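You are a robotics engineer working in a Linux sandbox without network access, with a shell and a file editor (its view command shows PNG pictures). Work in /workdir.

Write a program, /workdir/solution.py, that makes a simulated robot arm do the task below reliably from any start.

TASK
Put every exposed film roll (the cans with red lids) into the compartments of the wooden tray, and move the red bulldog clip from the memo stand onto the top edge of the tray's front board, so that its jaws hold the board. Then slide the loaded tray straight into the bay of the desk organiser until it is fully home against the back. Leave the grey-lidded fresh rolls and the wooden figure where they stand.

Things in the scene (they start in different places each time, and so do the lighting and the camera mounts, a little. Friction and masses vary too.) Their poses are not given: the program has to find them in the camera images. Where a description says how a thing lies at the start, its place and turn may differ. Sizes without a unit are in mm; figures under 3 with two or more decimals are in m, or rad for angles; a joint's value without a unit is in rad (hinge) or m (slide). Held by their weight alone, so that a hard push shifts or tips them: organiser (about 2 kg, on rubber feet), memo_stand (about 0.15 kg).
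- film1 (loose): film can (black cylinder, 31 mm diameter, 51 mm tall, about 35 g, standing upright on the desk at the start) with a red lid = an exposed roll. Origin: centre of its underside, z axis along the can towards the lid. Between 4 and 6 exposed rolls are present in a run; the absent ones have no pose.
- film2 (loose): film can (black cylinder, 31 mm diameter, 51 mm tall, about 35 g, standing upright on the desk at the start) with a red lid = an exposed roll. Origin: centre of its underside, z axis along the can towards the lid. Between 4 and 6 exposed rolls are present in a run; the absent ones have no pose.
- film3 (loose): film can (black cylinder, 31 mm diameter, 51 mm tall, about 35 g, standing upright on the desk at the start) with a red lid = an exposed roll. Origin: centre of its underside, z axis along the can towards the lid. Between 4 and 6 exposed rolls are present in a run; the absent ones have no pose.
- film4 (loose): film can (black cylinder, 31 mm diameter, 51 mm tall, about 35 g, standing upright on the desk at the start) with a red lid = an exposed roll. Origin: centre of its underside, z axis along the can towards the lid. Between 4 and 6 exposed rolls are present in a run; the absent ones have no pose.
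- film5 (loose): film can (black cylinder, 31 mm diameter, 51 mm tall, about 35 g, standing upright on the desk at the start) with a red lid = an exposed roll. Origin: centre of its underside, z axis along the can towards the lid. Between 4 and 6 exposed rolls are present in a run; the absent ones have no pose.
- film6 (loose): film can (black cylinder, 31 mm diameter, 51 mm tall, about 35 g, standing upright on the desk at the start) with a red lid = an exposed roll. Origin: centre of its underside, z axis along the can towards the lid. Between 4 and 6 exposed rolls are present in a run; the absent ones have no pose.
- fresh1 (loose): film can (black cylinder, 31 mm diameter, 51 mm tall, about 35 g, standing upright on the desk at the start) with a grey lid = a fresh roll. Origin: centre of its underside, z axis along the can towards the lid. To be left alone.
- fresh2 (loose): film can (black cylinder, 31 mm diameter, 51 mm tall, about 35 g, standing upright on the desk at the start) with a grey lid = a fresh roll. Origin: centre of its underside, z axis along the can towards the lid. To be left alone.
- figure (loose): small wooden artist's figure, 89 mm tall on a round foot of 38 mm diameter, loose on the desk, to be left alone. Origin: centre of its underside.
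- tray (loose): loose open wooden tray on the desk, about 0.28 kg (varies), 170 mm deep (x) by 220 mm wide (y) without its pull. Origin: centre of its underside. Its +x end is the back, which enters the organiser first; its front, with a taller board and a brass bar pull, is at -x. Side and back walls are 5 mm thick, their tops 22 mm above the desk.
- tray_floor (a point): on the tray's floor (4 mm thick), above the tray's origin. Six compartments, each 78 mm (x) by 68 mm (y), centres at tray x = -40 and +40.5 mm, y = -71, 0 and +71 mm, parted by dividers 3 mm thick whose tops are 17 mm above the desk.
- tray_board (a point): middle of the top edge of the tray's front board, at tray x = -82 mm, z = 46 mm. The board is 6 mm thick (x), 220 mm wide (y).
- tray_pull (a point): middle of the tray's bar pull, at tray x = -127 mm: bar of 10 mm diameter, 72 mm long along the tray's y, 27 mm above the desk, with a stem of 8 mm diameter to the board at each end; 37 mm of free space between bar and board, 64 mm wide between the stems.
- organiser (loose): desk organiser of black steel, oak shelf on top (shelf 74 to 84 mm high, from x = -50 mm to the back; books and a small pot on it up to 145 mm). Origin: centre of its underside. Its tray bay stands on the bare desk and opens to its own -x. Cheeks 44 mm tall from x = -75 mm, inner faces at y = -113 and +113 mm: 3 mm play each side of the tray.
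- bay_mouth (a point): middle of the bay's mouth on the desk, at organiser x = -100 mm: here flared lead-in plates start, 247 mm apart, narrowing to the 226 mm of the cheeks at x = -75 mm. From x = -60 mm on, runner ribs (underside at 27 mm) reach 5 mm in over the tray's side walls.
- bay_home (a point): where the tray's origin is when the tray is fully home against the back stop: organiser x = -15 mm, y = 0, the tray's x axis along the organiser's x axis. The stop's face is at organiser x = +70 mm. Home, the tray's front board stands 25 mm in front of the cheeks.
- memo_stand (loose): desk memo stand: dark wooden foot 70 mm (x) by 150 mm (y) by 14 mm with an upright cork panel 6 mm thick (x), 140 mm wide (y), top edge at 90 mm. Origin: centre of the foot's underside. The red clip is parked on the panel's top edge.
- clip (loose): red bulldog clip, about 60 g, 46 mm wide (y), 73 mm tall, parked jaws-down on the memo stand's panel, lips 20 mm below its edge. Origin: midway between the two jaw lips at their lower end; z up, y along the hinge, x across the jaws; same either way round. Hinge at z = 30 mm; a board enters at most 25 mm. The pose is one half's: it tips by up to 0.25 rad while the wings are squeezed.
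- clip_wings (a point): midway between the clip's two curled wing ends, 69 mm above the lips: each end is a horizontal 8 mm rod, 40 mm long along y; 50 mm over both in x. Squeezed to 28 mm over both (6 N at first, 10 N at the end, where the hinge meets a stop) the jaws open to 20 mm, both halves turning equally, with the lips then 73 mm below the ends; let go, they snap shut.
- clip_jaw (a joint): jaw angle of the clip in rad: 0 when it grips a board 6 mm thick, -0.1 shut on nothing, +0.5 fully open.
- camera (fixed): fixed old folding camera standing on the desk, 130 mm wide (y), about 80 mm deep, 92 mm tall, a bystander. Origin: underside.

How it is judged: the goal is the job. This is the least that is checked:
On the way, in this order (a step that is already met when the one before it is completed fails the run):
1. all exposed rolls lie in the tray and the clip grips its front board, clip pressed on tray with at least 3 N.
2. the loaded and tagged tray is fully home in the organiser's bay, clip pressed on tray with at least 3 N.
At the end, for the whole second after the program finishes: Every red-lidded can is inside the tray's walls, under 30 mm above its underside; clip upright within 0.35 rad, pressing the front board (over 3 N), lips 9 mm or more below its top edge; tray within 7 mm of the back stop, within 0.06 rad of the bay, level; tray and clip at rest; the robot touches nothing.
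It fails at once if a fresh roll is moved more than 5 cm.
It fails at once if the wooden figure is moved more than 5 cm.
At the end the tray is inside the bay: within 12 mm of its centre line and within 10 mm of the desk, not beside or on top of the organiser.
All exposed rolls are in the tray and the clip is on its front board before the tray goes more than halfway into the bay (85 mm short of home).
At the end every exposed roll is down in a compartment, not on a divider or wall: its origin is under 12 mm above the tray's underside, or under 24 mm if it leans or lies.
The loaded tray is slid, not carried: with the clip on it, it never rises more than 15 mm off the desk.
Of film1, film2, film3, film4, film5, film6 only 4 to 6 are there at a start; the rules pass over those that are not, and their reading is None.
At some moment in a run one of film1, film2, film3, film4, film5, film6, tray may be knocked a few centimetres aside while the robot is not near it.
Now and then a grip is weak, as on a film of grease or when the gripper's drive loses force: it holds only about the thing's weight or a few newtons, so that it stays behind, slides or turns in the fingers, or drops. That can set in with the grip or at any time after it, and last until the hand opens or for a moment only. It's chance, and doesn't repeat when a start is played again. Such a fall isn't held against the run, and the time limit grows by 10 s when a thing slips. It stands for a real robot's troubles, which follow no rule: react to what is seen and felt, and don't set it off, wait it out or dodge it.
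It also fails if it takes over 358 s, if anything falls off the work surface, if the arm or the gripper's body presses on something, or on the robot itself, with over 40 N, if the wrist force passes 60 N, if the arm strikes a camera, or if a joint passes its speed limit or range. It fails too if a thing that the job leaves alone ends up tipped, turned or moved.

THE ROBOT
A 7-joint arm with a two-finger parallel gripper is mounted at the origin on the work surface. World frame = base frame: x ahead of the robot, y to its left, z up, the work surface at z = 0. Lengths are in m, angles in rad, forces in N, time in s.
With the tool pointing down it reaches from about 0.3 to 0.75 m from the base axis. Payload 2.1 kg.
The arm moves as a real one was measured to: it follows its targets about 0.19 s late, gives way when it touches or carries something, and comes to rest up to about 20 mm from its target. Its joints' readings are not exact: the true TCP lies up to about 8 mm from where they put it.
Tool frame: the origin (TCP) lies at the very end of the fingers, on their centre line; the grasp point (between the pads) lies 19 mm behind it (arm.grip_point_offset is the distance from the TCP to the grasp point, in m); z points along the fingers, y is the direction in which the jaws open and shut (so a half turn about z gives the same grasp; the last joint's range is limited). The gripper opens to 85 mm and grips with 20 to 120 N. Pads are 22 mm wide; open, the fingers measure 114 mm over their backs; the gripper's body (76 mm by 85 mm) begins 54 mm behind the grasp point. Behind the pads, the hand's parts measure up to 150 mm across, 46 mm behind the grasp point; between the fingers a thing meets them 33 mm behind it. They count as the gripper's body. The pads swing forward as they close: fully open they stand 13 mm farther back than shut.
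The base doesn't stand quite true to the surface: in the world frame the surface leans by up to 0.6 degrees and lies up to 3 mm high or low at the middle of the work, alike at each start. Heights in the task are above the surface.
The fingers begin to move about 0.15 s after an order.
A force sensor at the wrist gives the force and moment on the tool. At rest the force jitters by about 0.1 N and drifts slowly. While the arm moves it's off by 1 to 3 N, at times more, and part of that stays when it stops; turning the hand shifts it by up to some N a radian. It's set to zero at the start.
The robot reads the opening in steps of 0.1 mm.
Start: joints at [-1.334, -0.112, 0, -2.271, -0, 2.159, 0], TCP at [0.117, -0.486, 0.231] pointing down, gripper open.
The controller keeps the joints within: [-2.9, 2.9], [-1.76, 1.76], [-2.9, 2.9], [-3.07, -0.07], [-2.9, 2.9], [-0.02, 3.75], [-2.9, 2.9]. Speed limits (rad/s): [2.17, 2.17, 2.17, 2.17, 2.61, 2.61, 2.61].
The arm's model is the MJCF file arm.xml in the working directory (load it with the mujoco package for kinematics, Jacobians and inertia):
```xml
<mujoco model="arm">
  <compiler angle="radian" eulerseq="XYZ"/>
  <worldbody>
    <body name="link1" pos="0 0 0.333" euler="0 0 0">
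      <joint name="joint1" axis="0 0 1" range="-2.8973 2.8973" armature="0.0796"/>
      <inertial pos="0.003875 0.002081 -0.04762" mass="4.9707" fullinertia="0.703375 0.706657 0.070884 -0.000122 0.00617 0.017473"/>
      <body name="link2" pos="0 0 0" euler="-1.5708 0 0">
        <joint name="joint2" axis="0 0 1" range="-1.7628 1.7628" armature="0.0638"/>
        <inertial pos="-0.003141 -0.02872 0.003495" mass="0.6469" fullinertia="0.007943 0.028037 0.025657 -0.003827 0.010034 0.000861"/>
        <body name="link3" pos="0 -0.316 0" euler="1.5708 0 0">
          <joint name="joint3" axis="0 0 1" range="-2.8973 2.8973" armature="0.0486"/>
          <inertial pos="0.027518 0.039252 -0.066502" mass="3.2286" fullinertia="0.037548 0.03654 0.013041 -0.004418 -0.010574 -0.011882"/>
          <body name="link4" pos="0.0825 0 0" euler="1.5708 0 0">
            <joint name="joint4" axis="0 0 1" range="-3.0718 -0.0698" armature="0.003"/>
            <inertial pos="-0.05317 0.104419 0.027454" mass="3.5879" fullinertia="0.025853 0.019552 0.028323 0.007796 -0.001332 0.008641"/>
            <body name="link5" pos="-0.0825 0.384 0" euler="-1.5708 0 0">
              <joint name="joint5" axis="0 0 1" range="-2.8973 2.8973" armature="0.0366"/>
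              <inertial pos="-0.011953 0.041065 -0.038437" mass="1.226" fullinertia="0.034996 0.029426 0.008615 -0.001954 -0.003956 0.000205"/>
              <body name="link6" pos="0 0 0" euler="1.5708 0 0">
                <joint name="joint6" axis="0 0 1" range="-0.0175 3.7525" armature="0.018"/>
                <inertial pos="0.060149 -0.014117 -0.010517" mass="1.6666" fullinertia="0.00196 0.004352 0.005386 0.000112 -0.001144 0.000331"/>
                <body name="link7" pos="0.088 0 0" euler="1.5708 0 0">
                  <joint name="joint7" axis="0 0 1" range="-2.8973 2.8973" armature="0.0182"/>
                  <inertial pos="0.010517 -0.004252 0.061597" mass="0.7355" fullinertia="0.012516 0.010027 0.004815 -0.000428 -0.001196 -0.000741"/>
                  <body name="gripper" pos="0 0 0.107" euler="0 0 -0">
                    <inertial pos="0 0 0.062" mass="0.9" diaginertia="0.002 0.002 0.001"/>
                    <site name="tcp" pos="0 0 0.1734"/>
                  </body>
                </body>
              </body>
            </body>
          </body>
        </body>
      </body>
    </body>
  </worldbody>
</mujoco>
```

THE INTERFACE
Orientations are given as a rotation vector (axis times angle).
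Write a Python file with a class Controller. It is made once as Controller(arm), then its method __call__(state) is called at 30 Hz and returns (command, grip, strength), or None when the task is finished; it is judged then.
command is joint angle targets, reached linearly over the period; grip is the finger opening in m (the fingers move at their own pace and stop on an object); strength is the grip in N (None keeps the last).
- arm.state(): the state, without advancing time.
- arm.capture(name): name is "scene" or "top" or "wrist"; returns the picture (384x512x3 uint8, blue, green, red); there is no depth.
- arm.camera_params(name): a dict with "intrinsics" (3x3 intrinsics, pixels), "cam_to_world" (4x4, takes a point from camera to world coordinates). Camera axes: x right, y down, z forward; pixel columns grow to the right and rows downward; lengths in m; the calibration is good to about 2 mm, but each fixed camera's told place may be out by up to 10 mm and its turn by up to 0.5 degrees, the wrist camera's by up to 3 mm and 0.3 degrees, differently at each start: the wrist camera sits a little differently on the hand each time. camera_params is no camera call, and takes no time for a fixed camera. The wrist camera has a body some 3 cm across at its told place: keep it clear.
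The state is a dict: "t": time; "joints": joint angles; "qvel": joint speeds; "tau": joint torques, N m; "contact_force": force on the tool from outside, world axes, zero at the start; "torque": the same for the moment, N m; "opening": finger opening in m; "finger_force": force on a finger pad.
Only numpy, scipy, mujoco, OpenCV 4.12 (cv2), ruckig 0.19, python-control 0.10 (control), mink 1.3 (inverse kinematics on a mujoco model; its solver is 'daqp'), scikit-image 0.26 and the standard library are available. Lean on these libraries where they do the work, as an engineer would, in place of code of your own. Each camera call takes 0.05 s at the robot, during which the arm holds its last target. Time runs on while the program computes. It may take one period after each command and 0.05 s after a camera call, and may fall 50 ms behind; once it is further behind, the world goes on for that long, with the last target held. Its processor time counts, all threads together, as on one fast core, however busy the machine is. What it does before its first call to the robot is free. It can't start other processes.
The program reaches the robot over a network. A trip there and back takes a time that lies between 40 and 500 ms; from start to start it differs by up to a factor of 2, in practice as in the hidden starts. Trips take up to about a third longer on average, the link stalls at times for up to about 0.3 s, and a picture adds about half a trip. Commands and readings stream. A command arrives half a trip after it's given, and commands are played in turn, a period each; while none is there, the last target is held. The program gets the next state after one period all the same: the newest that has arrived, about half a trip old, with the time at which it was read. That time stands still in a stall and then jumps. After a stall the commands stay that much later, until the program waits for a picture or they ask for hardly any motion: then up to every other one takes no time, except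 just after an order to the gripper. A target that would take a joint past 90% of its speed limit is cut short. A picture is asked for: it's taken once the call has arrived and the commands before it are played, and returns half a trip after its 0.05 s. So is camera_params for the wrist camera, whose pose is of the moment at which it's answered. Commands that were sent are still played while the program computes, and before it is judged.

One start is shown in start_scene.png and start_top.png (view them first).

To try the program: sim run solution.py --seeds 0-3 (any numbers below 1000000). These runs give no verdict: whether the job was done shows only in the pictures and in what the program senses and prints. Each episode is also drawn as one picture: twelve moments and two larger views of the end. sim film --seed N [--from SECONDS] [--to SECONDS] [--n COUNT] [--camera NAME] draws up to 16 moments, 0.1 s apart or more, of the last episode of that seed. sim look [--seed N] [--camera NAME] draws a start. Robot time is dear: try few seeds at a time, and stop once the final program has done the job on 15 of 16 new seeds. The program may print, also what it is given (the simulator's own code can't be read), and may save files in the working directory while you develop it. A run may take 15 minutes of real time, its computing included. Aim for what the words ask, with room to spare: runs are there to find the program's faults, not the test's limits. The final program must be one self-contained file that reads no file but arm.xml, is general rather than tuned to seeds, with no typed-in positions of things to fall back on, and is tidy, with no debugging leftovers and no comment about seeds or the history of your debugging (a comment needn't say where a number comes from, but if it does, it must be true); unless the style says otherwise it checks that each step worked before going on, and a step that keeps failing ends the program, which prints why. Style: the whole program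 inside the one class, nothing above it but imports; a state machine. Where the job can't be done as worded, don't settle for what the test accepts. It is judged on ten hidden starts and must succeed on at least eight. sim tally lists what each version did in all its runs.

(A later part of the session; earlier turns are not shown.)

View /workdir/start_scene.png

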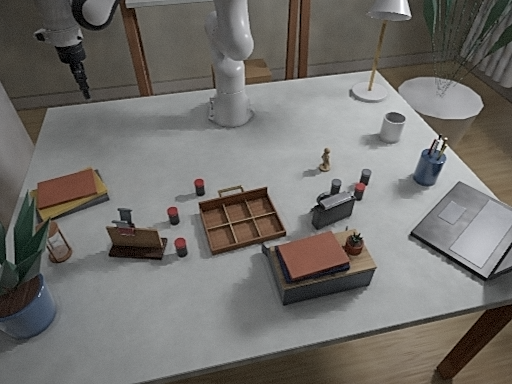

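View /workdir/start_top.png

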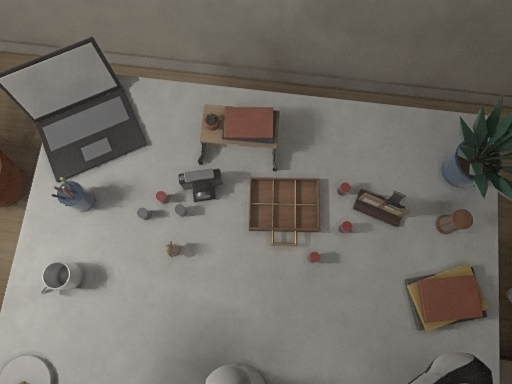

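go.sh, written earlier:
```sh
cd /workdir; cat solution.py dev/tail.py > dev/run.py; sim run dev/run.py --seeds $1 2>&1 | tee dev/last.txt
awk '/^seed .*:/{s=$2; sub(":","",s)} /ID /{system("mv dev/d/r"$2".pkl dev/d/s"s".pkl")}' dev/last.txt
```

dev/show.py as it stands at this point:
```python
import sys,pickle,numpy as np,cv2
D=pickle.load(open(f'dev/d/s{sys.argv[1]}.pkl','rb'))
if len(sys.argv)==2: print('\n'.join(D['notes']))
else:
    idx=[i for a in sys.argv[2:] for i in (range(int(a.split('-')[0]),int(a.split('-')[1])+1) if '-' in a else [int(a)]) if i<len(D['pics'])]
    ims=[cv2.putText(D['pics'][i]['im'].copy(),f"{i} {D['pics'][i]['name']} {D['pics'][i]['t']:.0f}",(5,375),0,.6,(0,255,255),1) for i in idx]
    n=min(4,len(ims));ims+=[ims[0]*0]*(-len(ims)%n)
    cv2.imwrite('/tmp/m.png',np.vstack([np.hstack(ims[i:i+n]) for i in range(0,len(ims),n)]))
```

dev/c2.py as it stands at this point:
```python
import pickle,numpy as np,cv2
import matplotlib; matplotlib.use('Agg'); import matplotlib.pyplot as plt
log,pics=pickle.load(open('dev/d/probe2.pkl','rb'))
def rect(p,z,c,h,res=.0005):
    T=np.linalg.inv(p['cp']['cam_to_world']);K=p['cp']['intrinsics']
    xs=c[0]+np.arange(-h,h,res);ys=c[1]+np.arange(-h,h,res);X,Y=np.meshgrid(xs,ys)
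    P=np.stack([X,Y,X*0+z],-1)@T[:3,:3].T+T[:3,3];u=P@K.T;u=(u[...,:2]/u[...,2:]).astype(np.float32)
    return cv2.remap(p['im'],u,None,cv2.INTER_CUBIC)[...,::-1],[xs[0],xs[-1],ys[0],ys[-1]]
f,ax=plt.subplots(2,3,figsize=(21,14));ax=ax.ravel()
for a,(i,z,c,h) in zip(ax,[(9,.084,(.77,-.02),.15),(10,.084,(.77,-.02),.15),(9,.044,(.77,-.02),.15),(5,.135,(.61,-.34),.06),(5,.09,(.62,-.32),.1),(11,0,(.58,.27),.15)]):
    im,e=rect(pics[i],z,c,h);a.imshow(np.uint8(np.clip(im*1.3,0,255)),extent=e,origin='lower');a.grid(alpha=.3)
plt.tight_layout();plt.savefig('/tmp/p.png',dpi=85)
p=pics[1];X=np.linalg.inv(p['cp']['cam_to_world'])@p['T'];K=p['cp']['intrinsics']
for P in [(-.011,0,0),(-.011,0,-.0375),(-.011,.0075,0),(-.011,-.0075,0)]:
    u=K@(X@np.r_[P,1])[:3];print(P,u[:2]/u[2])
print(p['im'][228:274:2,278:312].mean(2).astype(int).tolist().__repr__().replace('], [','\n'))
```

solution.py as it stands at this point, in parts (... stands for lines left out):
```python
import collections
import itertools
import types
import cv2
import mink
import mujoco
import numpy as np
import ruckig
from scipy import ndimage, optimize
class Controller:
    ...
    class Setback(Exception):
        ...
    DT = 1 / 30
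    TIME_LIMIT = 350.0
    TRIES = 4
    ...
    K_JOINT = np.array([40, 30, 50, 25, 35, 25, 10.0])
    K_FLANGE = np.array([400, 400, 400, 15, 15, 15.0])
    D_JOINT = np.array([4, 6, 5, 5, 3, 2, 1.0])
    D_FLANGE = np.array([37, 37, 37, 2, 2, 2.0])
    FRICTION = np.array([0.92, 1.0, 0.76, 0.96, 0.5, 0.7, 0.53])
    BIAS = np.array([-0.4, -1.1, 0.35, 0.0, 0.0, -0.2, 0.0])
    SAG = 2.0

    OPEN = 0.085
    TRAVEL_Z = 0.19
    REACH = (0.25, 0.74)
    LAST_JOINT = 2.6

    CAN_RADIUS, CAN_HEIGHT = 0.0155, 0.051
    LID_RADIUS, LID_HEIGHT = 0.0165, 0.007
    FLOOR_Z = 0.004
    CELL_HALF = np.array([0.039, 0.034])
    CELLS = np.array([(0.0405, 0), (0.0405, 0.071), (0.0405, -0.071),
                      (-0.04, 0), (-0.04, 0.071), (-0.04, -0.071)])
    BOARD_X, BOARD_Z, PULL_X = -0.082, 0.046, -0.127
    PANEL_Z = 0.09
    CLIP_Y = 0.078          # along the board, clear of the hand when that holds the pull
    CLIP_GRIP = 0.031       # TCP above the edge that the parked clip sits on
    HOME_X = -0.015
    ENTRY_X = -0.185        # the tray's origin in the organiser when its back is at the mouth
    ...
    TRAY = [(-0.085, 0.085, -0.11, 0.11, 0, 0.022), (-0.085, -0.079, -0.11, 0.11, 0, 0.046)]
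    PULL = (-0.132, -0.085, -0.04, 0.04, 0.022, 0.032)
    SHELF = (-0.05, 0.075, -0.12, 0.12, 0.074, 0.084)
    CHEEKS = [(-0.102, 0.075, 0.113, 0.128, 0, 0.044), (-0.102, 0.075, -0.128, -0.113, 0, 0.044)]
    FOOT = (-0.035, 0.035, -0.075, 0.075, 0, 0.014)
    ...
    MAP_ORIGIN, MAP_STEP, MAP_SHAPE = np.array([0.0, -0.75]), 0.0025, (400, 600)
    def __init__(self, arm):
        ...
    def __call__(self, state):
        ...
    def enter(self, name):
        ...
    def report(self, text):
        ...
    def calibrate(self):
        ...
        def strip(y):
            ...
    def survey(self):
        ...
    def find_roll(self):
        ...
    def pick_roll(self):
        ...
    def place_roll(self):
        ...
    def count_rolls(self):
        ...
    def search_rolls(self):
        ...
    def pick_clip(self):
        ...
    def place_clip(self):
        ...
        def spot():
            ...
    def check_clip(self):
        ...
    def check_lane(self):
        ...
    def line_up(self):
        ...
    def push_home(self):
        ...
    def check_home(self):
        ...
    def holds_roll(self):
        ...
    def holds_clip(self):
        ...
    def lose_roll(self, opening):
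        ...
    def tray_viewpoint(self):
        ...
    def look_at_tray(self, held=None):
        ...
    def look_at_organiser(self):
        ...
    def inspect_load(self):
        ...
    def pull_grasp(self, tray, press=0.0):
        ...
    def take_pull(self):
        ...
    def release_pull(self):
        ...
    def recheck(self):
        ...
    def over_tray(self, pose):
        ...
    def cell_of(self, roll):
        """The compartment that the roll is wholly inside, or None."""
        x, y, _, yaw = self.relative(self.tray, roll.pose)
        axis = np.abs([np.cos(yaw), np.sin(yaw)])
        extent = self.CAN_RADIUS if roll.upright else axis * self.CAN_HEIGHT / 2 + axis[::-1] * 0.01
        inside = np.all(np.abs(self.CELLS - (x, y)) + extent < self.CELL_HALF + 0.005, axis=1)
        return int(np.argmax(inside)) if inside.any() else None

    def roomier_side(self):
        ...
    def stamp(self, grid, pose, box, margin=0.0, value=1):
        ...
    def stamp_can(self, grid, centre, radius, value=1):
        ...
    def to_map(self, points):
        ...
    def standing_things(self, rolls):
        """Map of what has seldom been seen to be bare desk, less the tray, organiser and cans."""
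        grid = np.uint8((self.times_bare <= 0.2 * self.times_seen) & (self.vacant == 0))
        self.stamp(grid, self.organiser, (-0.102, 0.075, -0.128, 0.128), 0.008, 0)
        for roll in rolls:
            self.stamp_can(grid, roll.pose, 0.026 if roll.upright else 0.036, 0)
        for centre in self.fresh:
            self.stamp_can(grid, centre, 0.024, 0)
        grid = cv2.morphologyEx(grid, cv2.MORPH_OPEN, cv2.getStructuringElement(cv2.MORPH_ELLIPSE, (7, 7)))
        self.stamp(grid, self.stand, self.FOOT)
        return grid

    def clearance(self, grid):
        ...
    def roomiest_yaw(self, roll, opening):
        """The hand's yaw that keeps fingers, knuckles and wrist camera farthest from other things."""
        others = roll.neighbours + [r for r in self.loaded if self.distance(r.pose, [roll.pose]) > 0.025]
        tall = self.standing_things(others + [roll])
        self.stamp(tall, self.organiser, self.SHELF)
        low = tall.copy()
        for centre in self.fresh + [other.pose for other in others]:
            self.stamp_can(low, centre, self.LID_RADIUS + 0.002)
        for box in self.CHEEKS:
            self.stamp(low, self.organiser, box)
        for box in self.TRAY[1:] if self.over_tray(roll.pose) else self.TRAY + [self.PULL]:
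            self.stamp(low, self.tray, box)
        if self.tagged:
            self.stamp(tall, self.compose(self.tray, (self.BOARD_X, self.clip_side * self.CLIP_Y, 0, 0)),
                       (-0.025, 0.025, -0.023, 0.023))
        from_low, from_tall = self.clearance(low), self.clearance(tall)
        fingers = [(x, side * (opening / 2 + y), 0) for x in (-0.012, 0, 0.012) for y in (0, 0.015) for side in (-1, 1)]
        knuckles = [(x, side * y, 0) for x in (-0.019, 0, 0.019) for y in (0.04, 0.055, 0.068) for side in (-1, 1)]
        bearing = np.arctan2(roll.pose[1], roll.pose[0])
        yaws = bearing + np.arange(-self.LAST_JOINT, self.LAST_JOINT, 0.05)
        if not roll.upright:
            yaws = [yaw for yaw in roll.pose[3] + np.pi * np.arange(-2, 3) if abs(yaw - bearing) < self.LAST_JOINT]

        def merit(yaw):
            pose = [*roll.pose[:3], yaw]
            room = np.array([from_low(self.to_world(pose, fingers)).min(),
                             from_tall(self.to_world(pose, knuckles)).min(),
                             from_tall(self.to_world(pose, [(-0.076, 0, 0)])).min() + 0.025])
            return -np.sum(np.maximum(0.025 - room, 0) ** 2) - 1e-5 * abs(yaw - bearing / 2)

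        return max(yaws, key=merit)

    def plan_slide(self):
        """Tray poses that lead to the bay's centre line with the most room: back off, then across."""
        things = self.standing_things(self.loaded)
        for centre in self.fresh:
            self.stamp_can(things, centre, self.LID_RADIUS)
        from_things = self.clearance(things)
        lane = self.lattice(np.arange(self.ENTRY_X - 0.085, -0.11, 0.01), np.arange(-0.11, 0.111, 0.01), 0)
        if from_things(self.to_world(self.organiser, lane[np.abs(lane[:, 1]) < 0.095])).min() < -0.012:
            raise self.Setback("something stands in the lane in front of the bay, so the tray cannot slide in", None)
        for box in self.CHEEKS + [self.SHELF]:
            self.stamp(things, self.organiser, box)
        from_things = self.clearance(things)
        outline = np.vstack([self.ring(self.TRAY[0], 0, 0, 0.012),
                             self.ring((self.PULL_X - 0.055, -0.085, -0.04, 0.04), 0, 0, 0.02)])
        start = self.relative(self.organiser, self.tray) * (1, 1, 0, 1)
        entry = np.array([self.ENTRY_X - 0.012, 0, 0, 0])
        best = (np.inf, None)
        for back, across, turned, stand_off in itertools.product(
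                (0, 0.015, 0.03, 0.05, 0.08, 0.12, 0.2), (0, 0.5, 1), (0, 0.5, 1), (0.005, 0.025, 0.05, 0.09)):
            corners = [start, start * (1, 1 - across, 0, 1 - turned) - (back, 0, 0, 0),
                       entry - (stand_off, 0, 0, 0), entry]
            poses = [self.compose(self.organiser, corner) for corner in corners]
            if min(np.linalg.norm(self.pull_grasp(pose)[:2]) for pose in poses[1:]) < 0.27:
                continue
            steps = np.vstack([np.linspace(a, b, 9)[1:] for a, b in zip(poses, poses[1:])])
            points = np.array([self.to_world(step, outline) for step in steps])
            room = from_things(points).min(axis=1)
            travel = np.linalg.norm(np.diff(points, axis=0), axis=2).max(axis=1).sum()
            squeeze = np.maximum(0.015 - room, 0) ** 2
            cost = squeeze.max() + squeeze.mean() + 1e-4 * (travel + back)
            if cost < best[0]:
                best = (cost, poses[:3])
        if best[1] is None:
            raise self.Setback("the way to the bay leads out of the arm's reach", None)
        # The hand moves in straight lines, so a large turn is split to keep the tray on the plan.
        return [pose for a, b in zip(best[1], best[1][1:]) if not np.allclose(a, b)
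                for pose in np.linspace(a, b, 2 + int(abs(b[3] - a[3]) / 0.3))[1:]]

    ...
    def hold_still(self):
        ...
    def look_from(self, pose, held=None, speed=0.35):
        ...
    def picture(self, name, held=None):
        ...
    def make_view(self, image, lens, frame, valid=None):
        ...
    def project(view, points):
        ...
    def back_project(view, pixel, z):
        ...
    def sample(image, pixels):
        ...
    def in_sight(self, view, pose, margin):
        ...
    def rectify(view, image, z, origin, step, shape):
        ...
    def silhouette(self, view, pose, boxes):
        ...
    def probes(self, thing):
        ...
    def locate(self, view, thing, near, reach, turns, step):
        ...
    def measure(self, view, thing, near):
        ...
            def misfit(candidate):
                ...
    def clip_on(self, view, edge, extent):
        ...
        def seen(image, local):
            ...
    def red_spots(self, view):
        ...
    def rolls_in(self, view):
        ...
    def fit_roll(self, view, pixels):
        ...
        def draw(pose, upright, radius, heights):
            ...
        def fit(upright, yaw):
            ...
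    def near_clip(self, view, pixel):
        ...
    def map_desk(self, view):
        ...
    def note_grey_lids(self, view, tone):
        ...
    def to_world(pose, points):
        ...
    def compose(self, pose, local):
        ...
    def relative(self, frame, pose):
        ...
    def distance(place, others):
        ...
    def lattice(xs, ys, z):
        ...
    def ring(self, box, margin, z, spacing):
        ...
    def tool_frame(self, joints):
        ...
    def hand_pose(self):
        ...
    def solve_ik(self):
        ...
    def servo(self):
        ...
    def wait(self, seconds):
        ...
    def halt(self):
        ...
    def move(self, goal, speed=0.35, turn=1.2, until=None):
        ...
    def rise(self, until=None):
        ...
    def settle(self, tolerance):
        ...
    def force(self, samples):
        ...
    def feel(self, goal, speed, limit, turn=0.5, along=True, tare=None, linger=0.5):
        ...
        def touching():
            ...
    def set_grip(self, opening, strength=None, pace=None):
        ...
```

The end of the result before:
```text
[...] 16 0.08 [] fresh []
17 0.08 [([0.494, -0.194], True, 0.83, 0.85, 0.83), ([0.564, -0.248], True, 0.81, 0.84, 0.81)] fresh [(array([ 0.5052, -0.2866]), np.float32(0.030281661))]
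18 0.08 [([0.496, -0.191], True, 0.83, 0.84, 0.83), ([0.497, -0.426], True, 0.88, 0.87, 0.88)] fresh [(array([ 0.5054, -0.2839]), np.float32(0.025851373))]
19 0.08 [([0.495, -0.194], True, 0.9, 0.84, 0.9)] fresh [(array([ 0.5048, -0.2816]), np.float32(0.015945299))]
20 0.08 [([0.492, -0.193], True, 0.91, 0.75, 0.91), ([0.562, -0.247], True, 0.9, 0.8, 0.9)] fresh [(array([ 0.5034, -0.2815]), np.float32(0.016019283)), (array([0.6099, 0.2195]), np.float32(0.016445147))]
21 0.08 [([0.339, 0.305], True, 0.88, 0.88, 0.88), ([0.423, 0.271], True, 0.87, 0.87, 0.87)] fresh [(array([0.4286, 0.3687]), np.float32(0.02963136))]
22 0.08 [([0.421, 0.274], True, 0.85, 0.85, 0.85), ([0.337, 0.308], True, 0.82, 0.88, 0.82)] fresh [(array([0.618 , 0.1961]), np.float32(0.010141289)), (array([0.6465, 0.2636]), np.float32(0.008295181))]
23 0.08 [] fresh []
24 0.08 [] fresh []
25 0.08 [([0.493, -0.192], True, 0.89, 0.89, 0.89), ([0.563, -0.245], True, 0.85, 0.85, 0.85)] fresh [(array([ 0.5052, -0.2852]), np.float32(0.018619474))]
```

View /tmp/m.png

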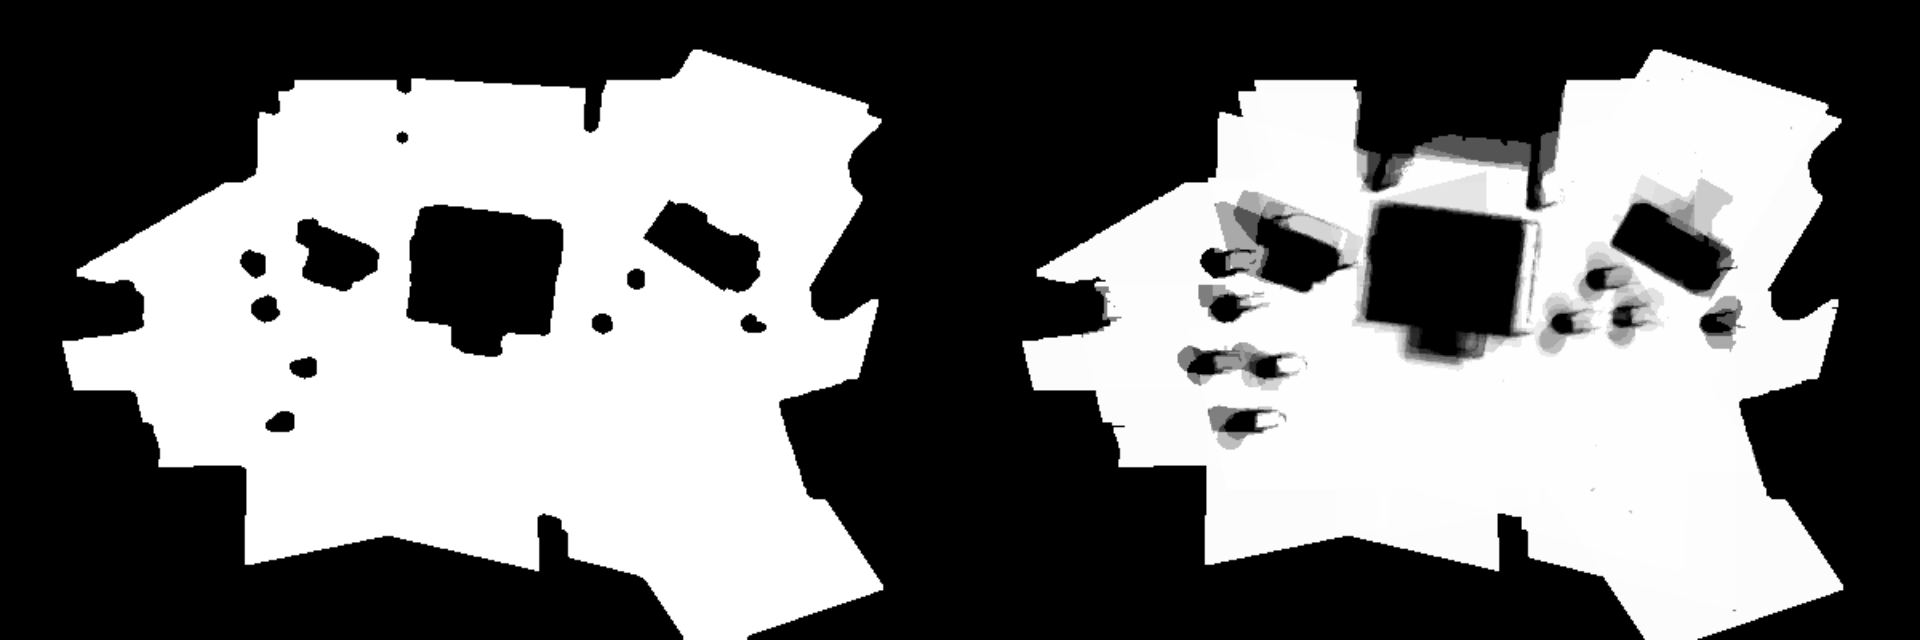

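```bash
cd /workdir; python - <<'E'
s=open('solution.py').read()
s=s.replace("""    CAN_RADIUS, CAN_HEIGHT = 0.0155, 0.051
    LID_RADIUS, LID_HEIGHT = 0.0165, 0.007
""","""    CAN_RADIUS, CAN_HEIGHT, LID_HEIGHT = 0.0155, 0.051, 0.007
""").replace("LID_RADIUS","CAN_RADIUS")
s=s.replace("""        for centre in self.fresh:
            self.stamp_can(grid, centre, 0.024, 0)
""","""        for centre in self.fresh:
            around = self.ring((0, 0, 0, 0), 0.025, 0, 0.01)[:, :2] + centre
            if self.sample(grid, self.to_map(around)).mean() < 0.35:
                self.stamp_can(grid, centre, 0.024, 0)
""")
open('solution.py','w').write(s)
E
time sh dev/go.sh 0; python dev/show.py 0
```

```text
seed 0: ran (193.1 s, 2.7 s of it while the program computed)
  peaks (forces smoothed over 0.04 s; joint_speed as a share of its limit): {'wrist_N': 11.45, 'joint_speed': 0.55}
  printed:
    ID 21036615
       6.8 s  survey: 6 exposed rolls in sight
      26.5 s  place_roll: 1 in the tray
      46.7 s  place_roll: 2 in the tray
      66.7 s  place_roll: 3 in the tray
      87.7 s  place_roll: 4 in the tray
     109.0 s  place_roll: 5 in the tray
     130.2 s  place_roll: 6 in the tray
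     161.4 s  check_clip: the clip is on the front board
     166.0 s  check_lane: the tray is 1.2 mm and -0.012 rad off the bay's line
     188.4 s  check_home: the tray is -18.2 mm from the stop, 0.0 mm and -0.005 rad off the line
     191.2 s  check_home: done
seed 0 drawn, picture: /workdir/pics/film_3_0.png
1 run
1.1 [-1] calibrate grip (0.0,) 0.0 0.0
4.9 [2] survey tray [ 0.5722 -0.007   0.0045 -0.122 ]
6.8 [3] survey organiser [ 0.7871 -0.0332  0.002  -0.1118]
9.1 [4] find_roll rolls [([0.494, -0.191, 0.0], 1, 0.98, 0.98), ([0.494, -0.423, 0.0], 1, 0.96, 0.78), ([0.563, -0.244, 0.0], 1, 0.94, 0.62)]
9.1 [4] pick_roll yaw -0.16886827843251606
10.8 [5] pick_roll rolls [([0.495, -0.19, 0.0], 1, 0.97, 0.97)]
14.2 [5] pick_roll feel False [ 0.0011 -0.0003  0.0004 -0.0003]
14.9 [5] pick_roll grip (0.0, 40.0) 0.0297 39.5
18.8 [6] place_roll tray [ 0.5722 -0.007   0.0036 -0.1229]
18.8 [6] place_roll rolls [([0.562, -0.244, 0.0], 1, 0.96, 0.79)]
23.1 [6] place_roll feel True [-0.0003  0.0002  0.016  -0.001 ]
24.0 [6] place_roll grip (0.043,) 0.0431 0.0
26.5 [7] place_roll tray [ 0.5715 -0.0071  0.0029 -0.1221]
26.5 [7] place_roll rolls [([0.561, -0.244, 0.0], 1, 0.97, 0.78), ([0.612, -0.014, 0.0], 1, 0.97, 0.0)]
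28.9 [8] find_roll rolls [([0.563, -0.243, 0.0], 1, 0.97, 0.97), ([0.493, -0.423, 0.0], 1, 0.95, 0.76)]
28.9 [8] pick_roll yaw -0.25764619544868267
30.7 [9] pick_roll rolls [([0.495, -0.423, 0.0], 1, 0.96, 0.79), ([0.564, -0.243, 0.0], 1, 0.96, 0.96)]
34.1 [9] pick_roll feel False [-0.0005  0.0003 -0.0013 -0.0009]
34.8 [9] pick_roll grip (0.0, 40.0) 0.0298 39.5
38.6 [10] place_roll tray [ 0.5722 -0.0078  0.0034 -0.1245]
38.6 [10] place_roll rolls []
43.1 [10] place_roll feel True [ 0.0006 -0.0002  0.0106 -0.0009]
43.7 [10] place_roll grip (0.043,) 0.0431 0.0
46.7 [11] place_roll tray [ 0.5725 -0.0071  0.0039 -0.1239]
46.7 [11] place_roll rolls [([0.613, -0.014, 0.0], 1, 0.96, 0.0), ([0.623, 0.054, 0.0], 1, 0.95, 0.0)]
49.3 [12] find_roll rolls [([0.338, 0.306, 0.0], 1, 0.94, 0.94), ([0.422, 0.273, 0.0], 1, 0.99, 0.99)]
49.3 [12] pick_roll yaw 0.2739303388652188
51.0 [13] pick_roll rolls [([0.338, 0.306, 0.0], 1, 0.97, 0.97), ([0.422, 0.273, 0.0], 1, 0.98, 0.98)]
54.4 [13] pick_roll feel False [ 0.     -0.0004 -0.0015  0.0019]
55.1 [13] pick_roll grip (0.0, 40.0) 0.0298 39.5
59.0 [14] place_roll tray [ 0.5721 -0.0068  0.0032 -0.1231]
59.0 [14] place_roll rolls []
63.5 [14] place_roll feel True [0.0007 0.0001 0.0099 0.0011]
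64.1 [14] place_roll grip (0.043,) 0.0431 0.0
66.7 [15] place_roll tray [ 0.5718 -0.0083  0.0037 -0.1268]
66.7 [15] place_roll rolls [([0.602, -0.085, 0.0], 1, 0.96, 0.06), ([0.612, -0.015, 0.0], 1, 0.97, 0.0), ([0.623, 0.053, 0.0], 1, 0.97, 0.0)]
69.5 [16] find_roll rolls [([0.578, 0.35, 0.0], 1, 0.97, 0.97)]
69.5 [16] pick_roll yaw 0.6443090689270251
71.1 [17] pick_roll rolls [([0.579, 0.351, 0.0], 1, 0.96, 0.96)]
74.6 [17] pick_roll feel False [ 0.0011  0.0002  0.0002 -0.0015]
75.3 [17] pick_roll grip (0.0, 40.0) 0.0298 39.5
79.8 [18] place_roll tray [ 0.572  -0.007   0.0041 -0.1245]
79.8 [18] place_roll rolls [([0.603, -0.084, 0.0], 1, 0.96, 0.08)]
84.3 [18] place_roll feel True [-0.0002  0.0006  0.0099  0.0007]
85.0 [18] place_roll grip (0.043,) 0.0431 0.0
87.7 [19] place_roll tray [ 0.5722 -0.0074  0.0043 -0.1261]
87.7 [19] place_roll rolls [([0.537, -0.004, 0.0], 1, 0.97, 0.97), ([0.603, -0.084, 0.0], 1, 0.97, 0.12), ([0.612, -0.014, 0.0], 1, 0.98, 0.0), ([0.623, 0.054, 0.0], 1, 0.96, 0.0)]
90.4 [20] find_roll rolls [([0.338, 0.306, 0.0], 1, 0.98, 0.98)]
90.4 [20] pick_roll yaw 0.3848294164461983
92.0 [21] pick_roll rolls [([0.339, 0.306, 0.0], 1, 0.98, 0.98)]
96.3 [21] pick_roll feel False [ 0.0005  0.0004 -0.0001  0.0009]
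97.0 [21] pick_roll grip (0.0, 40.0) 0.0298 39.5
101.2 [22] place_roll tray [ 0.572  -0.0073  0.0043 -0.1254]
101.2 [22] place_roll rolls [([0.537, -0.004, 0.0], 1, 0.98, 0.98), ([0.603, -0.084, 0.0], 1, 0.97, 0.08)]
105.7 [22] place_roll feel True [-0.0006 -0.0001  0.0095 -0.0031]
106.3 [22] place_roll grip (0.043,) 0.0431 0.0
109.0 [23] place_roll tray [ 0.572  -0.0074  0.0047 -0.1254]
109.0 [23] place_roll rolls [([0.545, 0.065, 0.0], 1, 0.97, 0.97), ([0.537, -0.004, 0.0], 1, 0.96, 0.96), ([0.603, -0.084, 0.0], 1, 0.97, 0.09), ([0.612, -0.014, 0.0], 1, 0.97, 0.97), ([0.623, 0.054, 0.0], 1, 0.95, 0.0)]
111.9 [24] find_roll rolls [([0.426, -0.411, 0.0], 1, 0.96, 0.96)]
111.9 [24] pick_roll yaw -0.11776539343122194
113.8 [25] pick_roll rolls [([0.427, -0.412, 0.0], 1, 0.94, 0.94)]
117.3 [25] pick_roll feel False [-0.0003  0.0007 -0.0013 -0.0014]
118.0 [25] pick_roll grip (0.0, 40.0) 0.0297 39.5
122.5 [26] place_roll tray [ 0.5721 -0.0072  0.004  -0.1248]
122.5 [26] place_roll rolls [([0.537, -0.004, 0.0], 1, 0.97, 0.97), ([0.545, 0.066, 0.0], 1, 0.97, 0.97), ([0.603, -0.084, 0.0], 1, 0.95, 0.09)]
126.8 [26] place_roll feel True [-0.0002 -0.      0.0115  0.0018]
127.5 [26] place_roll grip (0.043,) 0.0431 0.0
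130.2 [27] place_roll tray [ 0.5722 -0.0077  0.0046 -0.1249]
130.2 [27] place_roll rolls [([0.545, 0.065, 0.0], 1, 0.96, 0.96), ([0.529, -0.076, 0.0], 1, 0.98, 0.98), ([0.537, -0.004, 0.0], 1, 0.97, 0.97), ([0.603, -0.084, 0.0], 1, 0.96, 0.08), ([0.612, -0.014, 0.0], 1, 0.97, 0.0), ([0.623, 0.054, 0.0], 1, 0.97, 0.0)]
135.6 [29] count_rolls tray [ 0.5719 -0.0076  0.0048 -0.1234]
135.6 [29] count_rolls rolls [([0.545, 0.065, 0.0], 1, 0.97, 0.97), ([0.537, -0.004, 0.0], 1, 0.97, 0.97), ([0.529, -0.076, 0.0], 1, 0.96, 0.96), ([0.602, -0.084, 0.0], 1, 0.97, 0.11), ([0.612, -0.014, 0.0], 1, 0.98, 0.0), ([0.623, 0.054, 0.0], 1, 0.95, 0.0)]
138.9 [30] pick_clip stand [ 0.6098 -0.3508  0.0016 -0.5196]
138.9 [30] pick_clip clip [ 0.6006 -0.3628  0.0916 -0.5196] (array([-0.002, -0.015,  0.005]), np.float32(0.65569574), np.float32(0.9983801), np.float32(0.12027439))
140.6 [31] pick_clip clip [ 0.6021 -0.3602  0.0916 -0.5196] (array([-4.33680869e-18,  3.00000000e-03, -5.00000000e-03]), np.float32(0.62418467), np.float32(1.0), np.float32(0.1824886))
144.0 [31] pick_clip feel False [-0.0006 -0.0002  0.0007  0.0012]
146.6 [31] pick_clip grip (0.0, 40.0) 0.0273 39.1
151.1 [32] place_clip tray [ 0.5704 -0.0086  0.0045 -0.1233]
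152.5 [33] place_clip tray [ 0.5707 -0.0077  0.0048 -0.1207]
157.1 [33] place_clip feel True [-0.0002  0.0005  0.0177 -0.0011]
159.2 [33] place_clip grip (0.066,) 0.066 0.0
161.4 [34] check_clip tray [ 0.5703 -0.0079  0.0039 -0.1202]
161.4 [34] check_clip clip [ 0.4788 -0.0734  0.0499 -0.1202] (array([-0.001 , -0.076 , -0.0025]), np.float32(0.7080686), np.float32(1.0), np.float32(0.16054548))
164.2 [35] check_lane organiser [ 0.7872 -0.0334  0.0015 -0.1133]
166.0 [36] check_lane tray [ 0.5723 -0.0077  0.0043 -0.125 ]
166.0 [36] check_lane rolls [([0.529, -0.076, 0.0], 1, 0.96, 0.96), ([0.537, -0.004, 0.0], 1, 0.96, 0.96), ([0.546, 0.065, 0.0], 1, 0.97, 0.97), ([0.603, -0.084, 0.0], 1, 0.96, 0.09), ([0.612, -0.014, 0.0], 1, 0.96, 0.0), ([0.623, 0.054, 0.0], 1, 0.97, 0.0)]
172.8 [36] push_home feel False [-0.0001 -0.0002  0.0008  0.0004]
173.5 [36] push_home grip (0.0, 80.0) 0.007 78.2
174.2 [36] push_home feel False [-0.0092  0.0027  0.0027 -0.0054]
176.8 [36] push_home feel False [-0.0078  0.0016  0.0019 -0.0033]
179.6 [36] push_home feel False [-0.0099  0.0018  0.0016 -0.0034]
182.4 [36] push_home feel True [-0.0392  0.0047 -0.002  -0.002 ]
183.6 [36] push_home grip (0.03,) 0.03 0.0
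188.4 [37] check_home organiser [ 0.7618 -0.0303  0.0018 -0.106 ]
188.4 [37] check_home tray front [ 0.7649 -0.0307  0.0036 -0.1106]
191.2 [38] check_home clip [ 0.6719 -0.0983  0.0496 -0.1106] (array([-0.003 , -0.0775, -0.005 ]), np.float32(0.6536955), np.float32(1.0), np.float32(0.13410194))

real	6m5.165s
user	0m0.074s
sys	0m0.030s
```

View /workdir/pics/film_3_0.png

```bash
cd /workdir; python dev/show.py 0 10 27 30-38; cat > dev/pl.py <<'E'
import sys,pickle,numpy as np
import matplotlib; matplotlib.use('Agg'); import matplotlib.pyplot as plt
D=pickle.load(open(f'dev/d/s{sys.argv[1]}.pkl','rb'));a,b=map(float,sys.argv[2:4]);L=[l for l in D['log'] if a<l['t']<b];g=lambda k:np.array([l[k] for l in L]);t=g('t')
f,ax=plt.subplots(5,1,figsize=(18,12),sharex=True)
ax[0].plot(t,g('contact_force'));ax[1].plot(t,(g('p')-g('ref'))*[1,1,1,.1]);ax[1].set_ylim(-.02,.02);ax[2].plot(t,g('p')[:,2]);ax[3].plot(t,g('opening'),t,g('finger_force')/1e3);ax[4].plot(t,g('p')[:,:2])
for x in ax:x.grid()
plt.tight_layout();plt.savefig('/tmp/p.png',dpi=80)
E
python dev/pl.py 0 140 186
```

View /tmp/m.png

View /tmp/p.png

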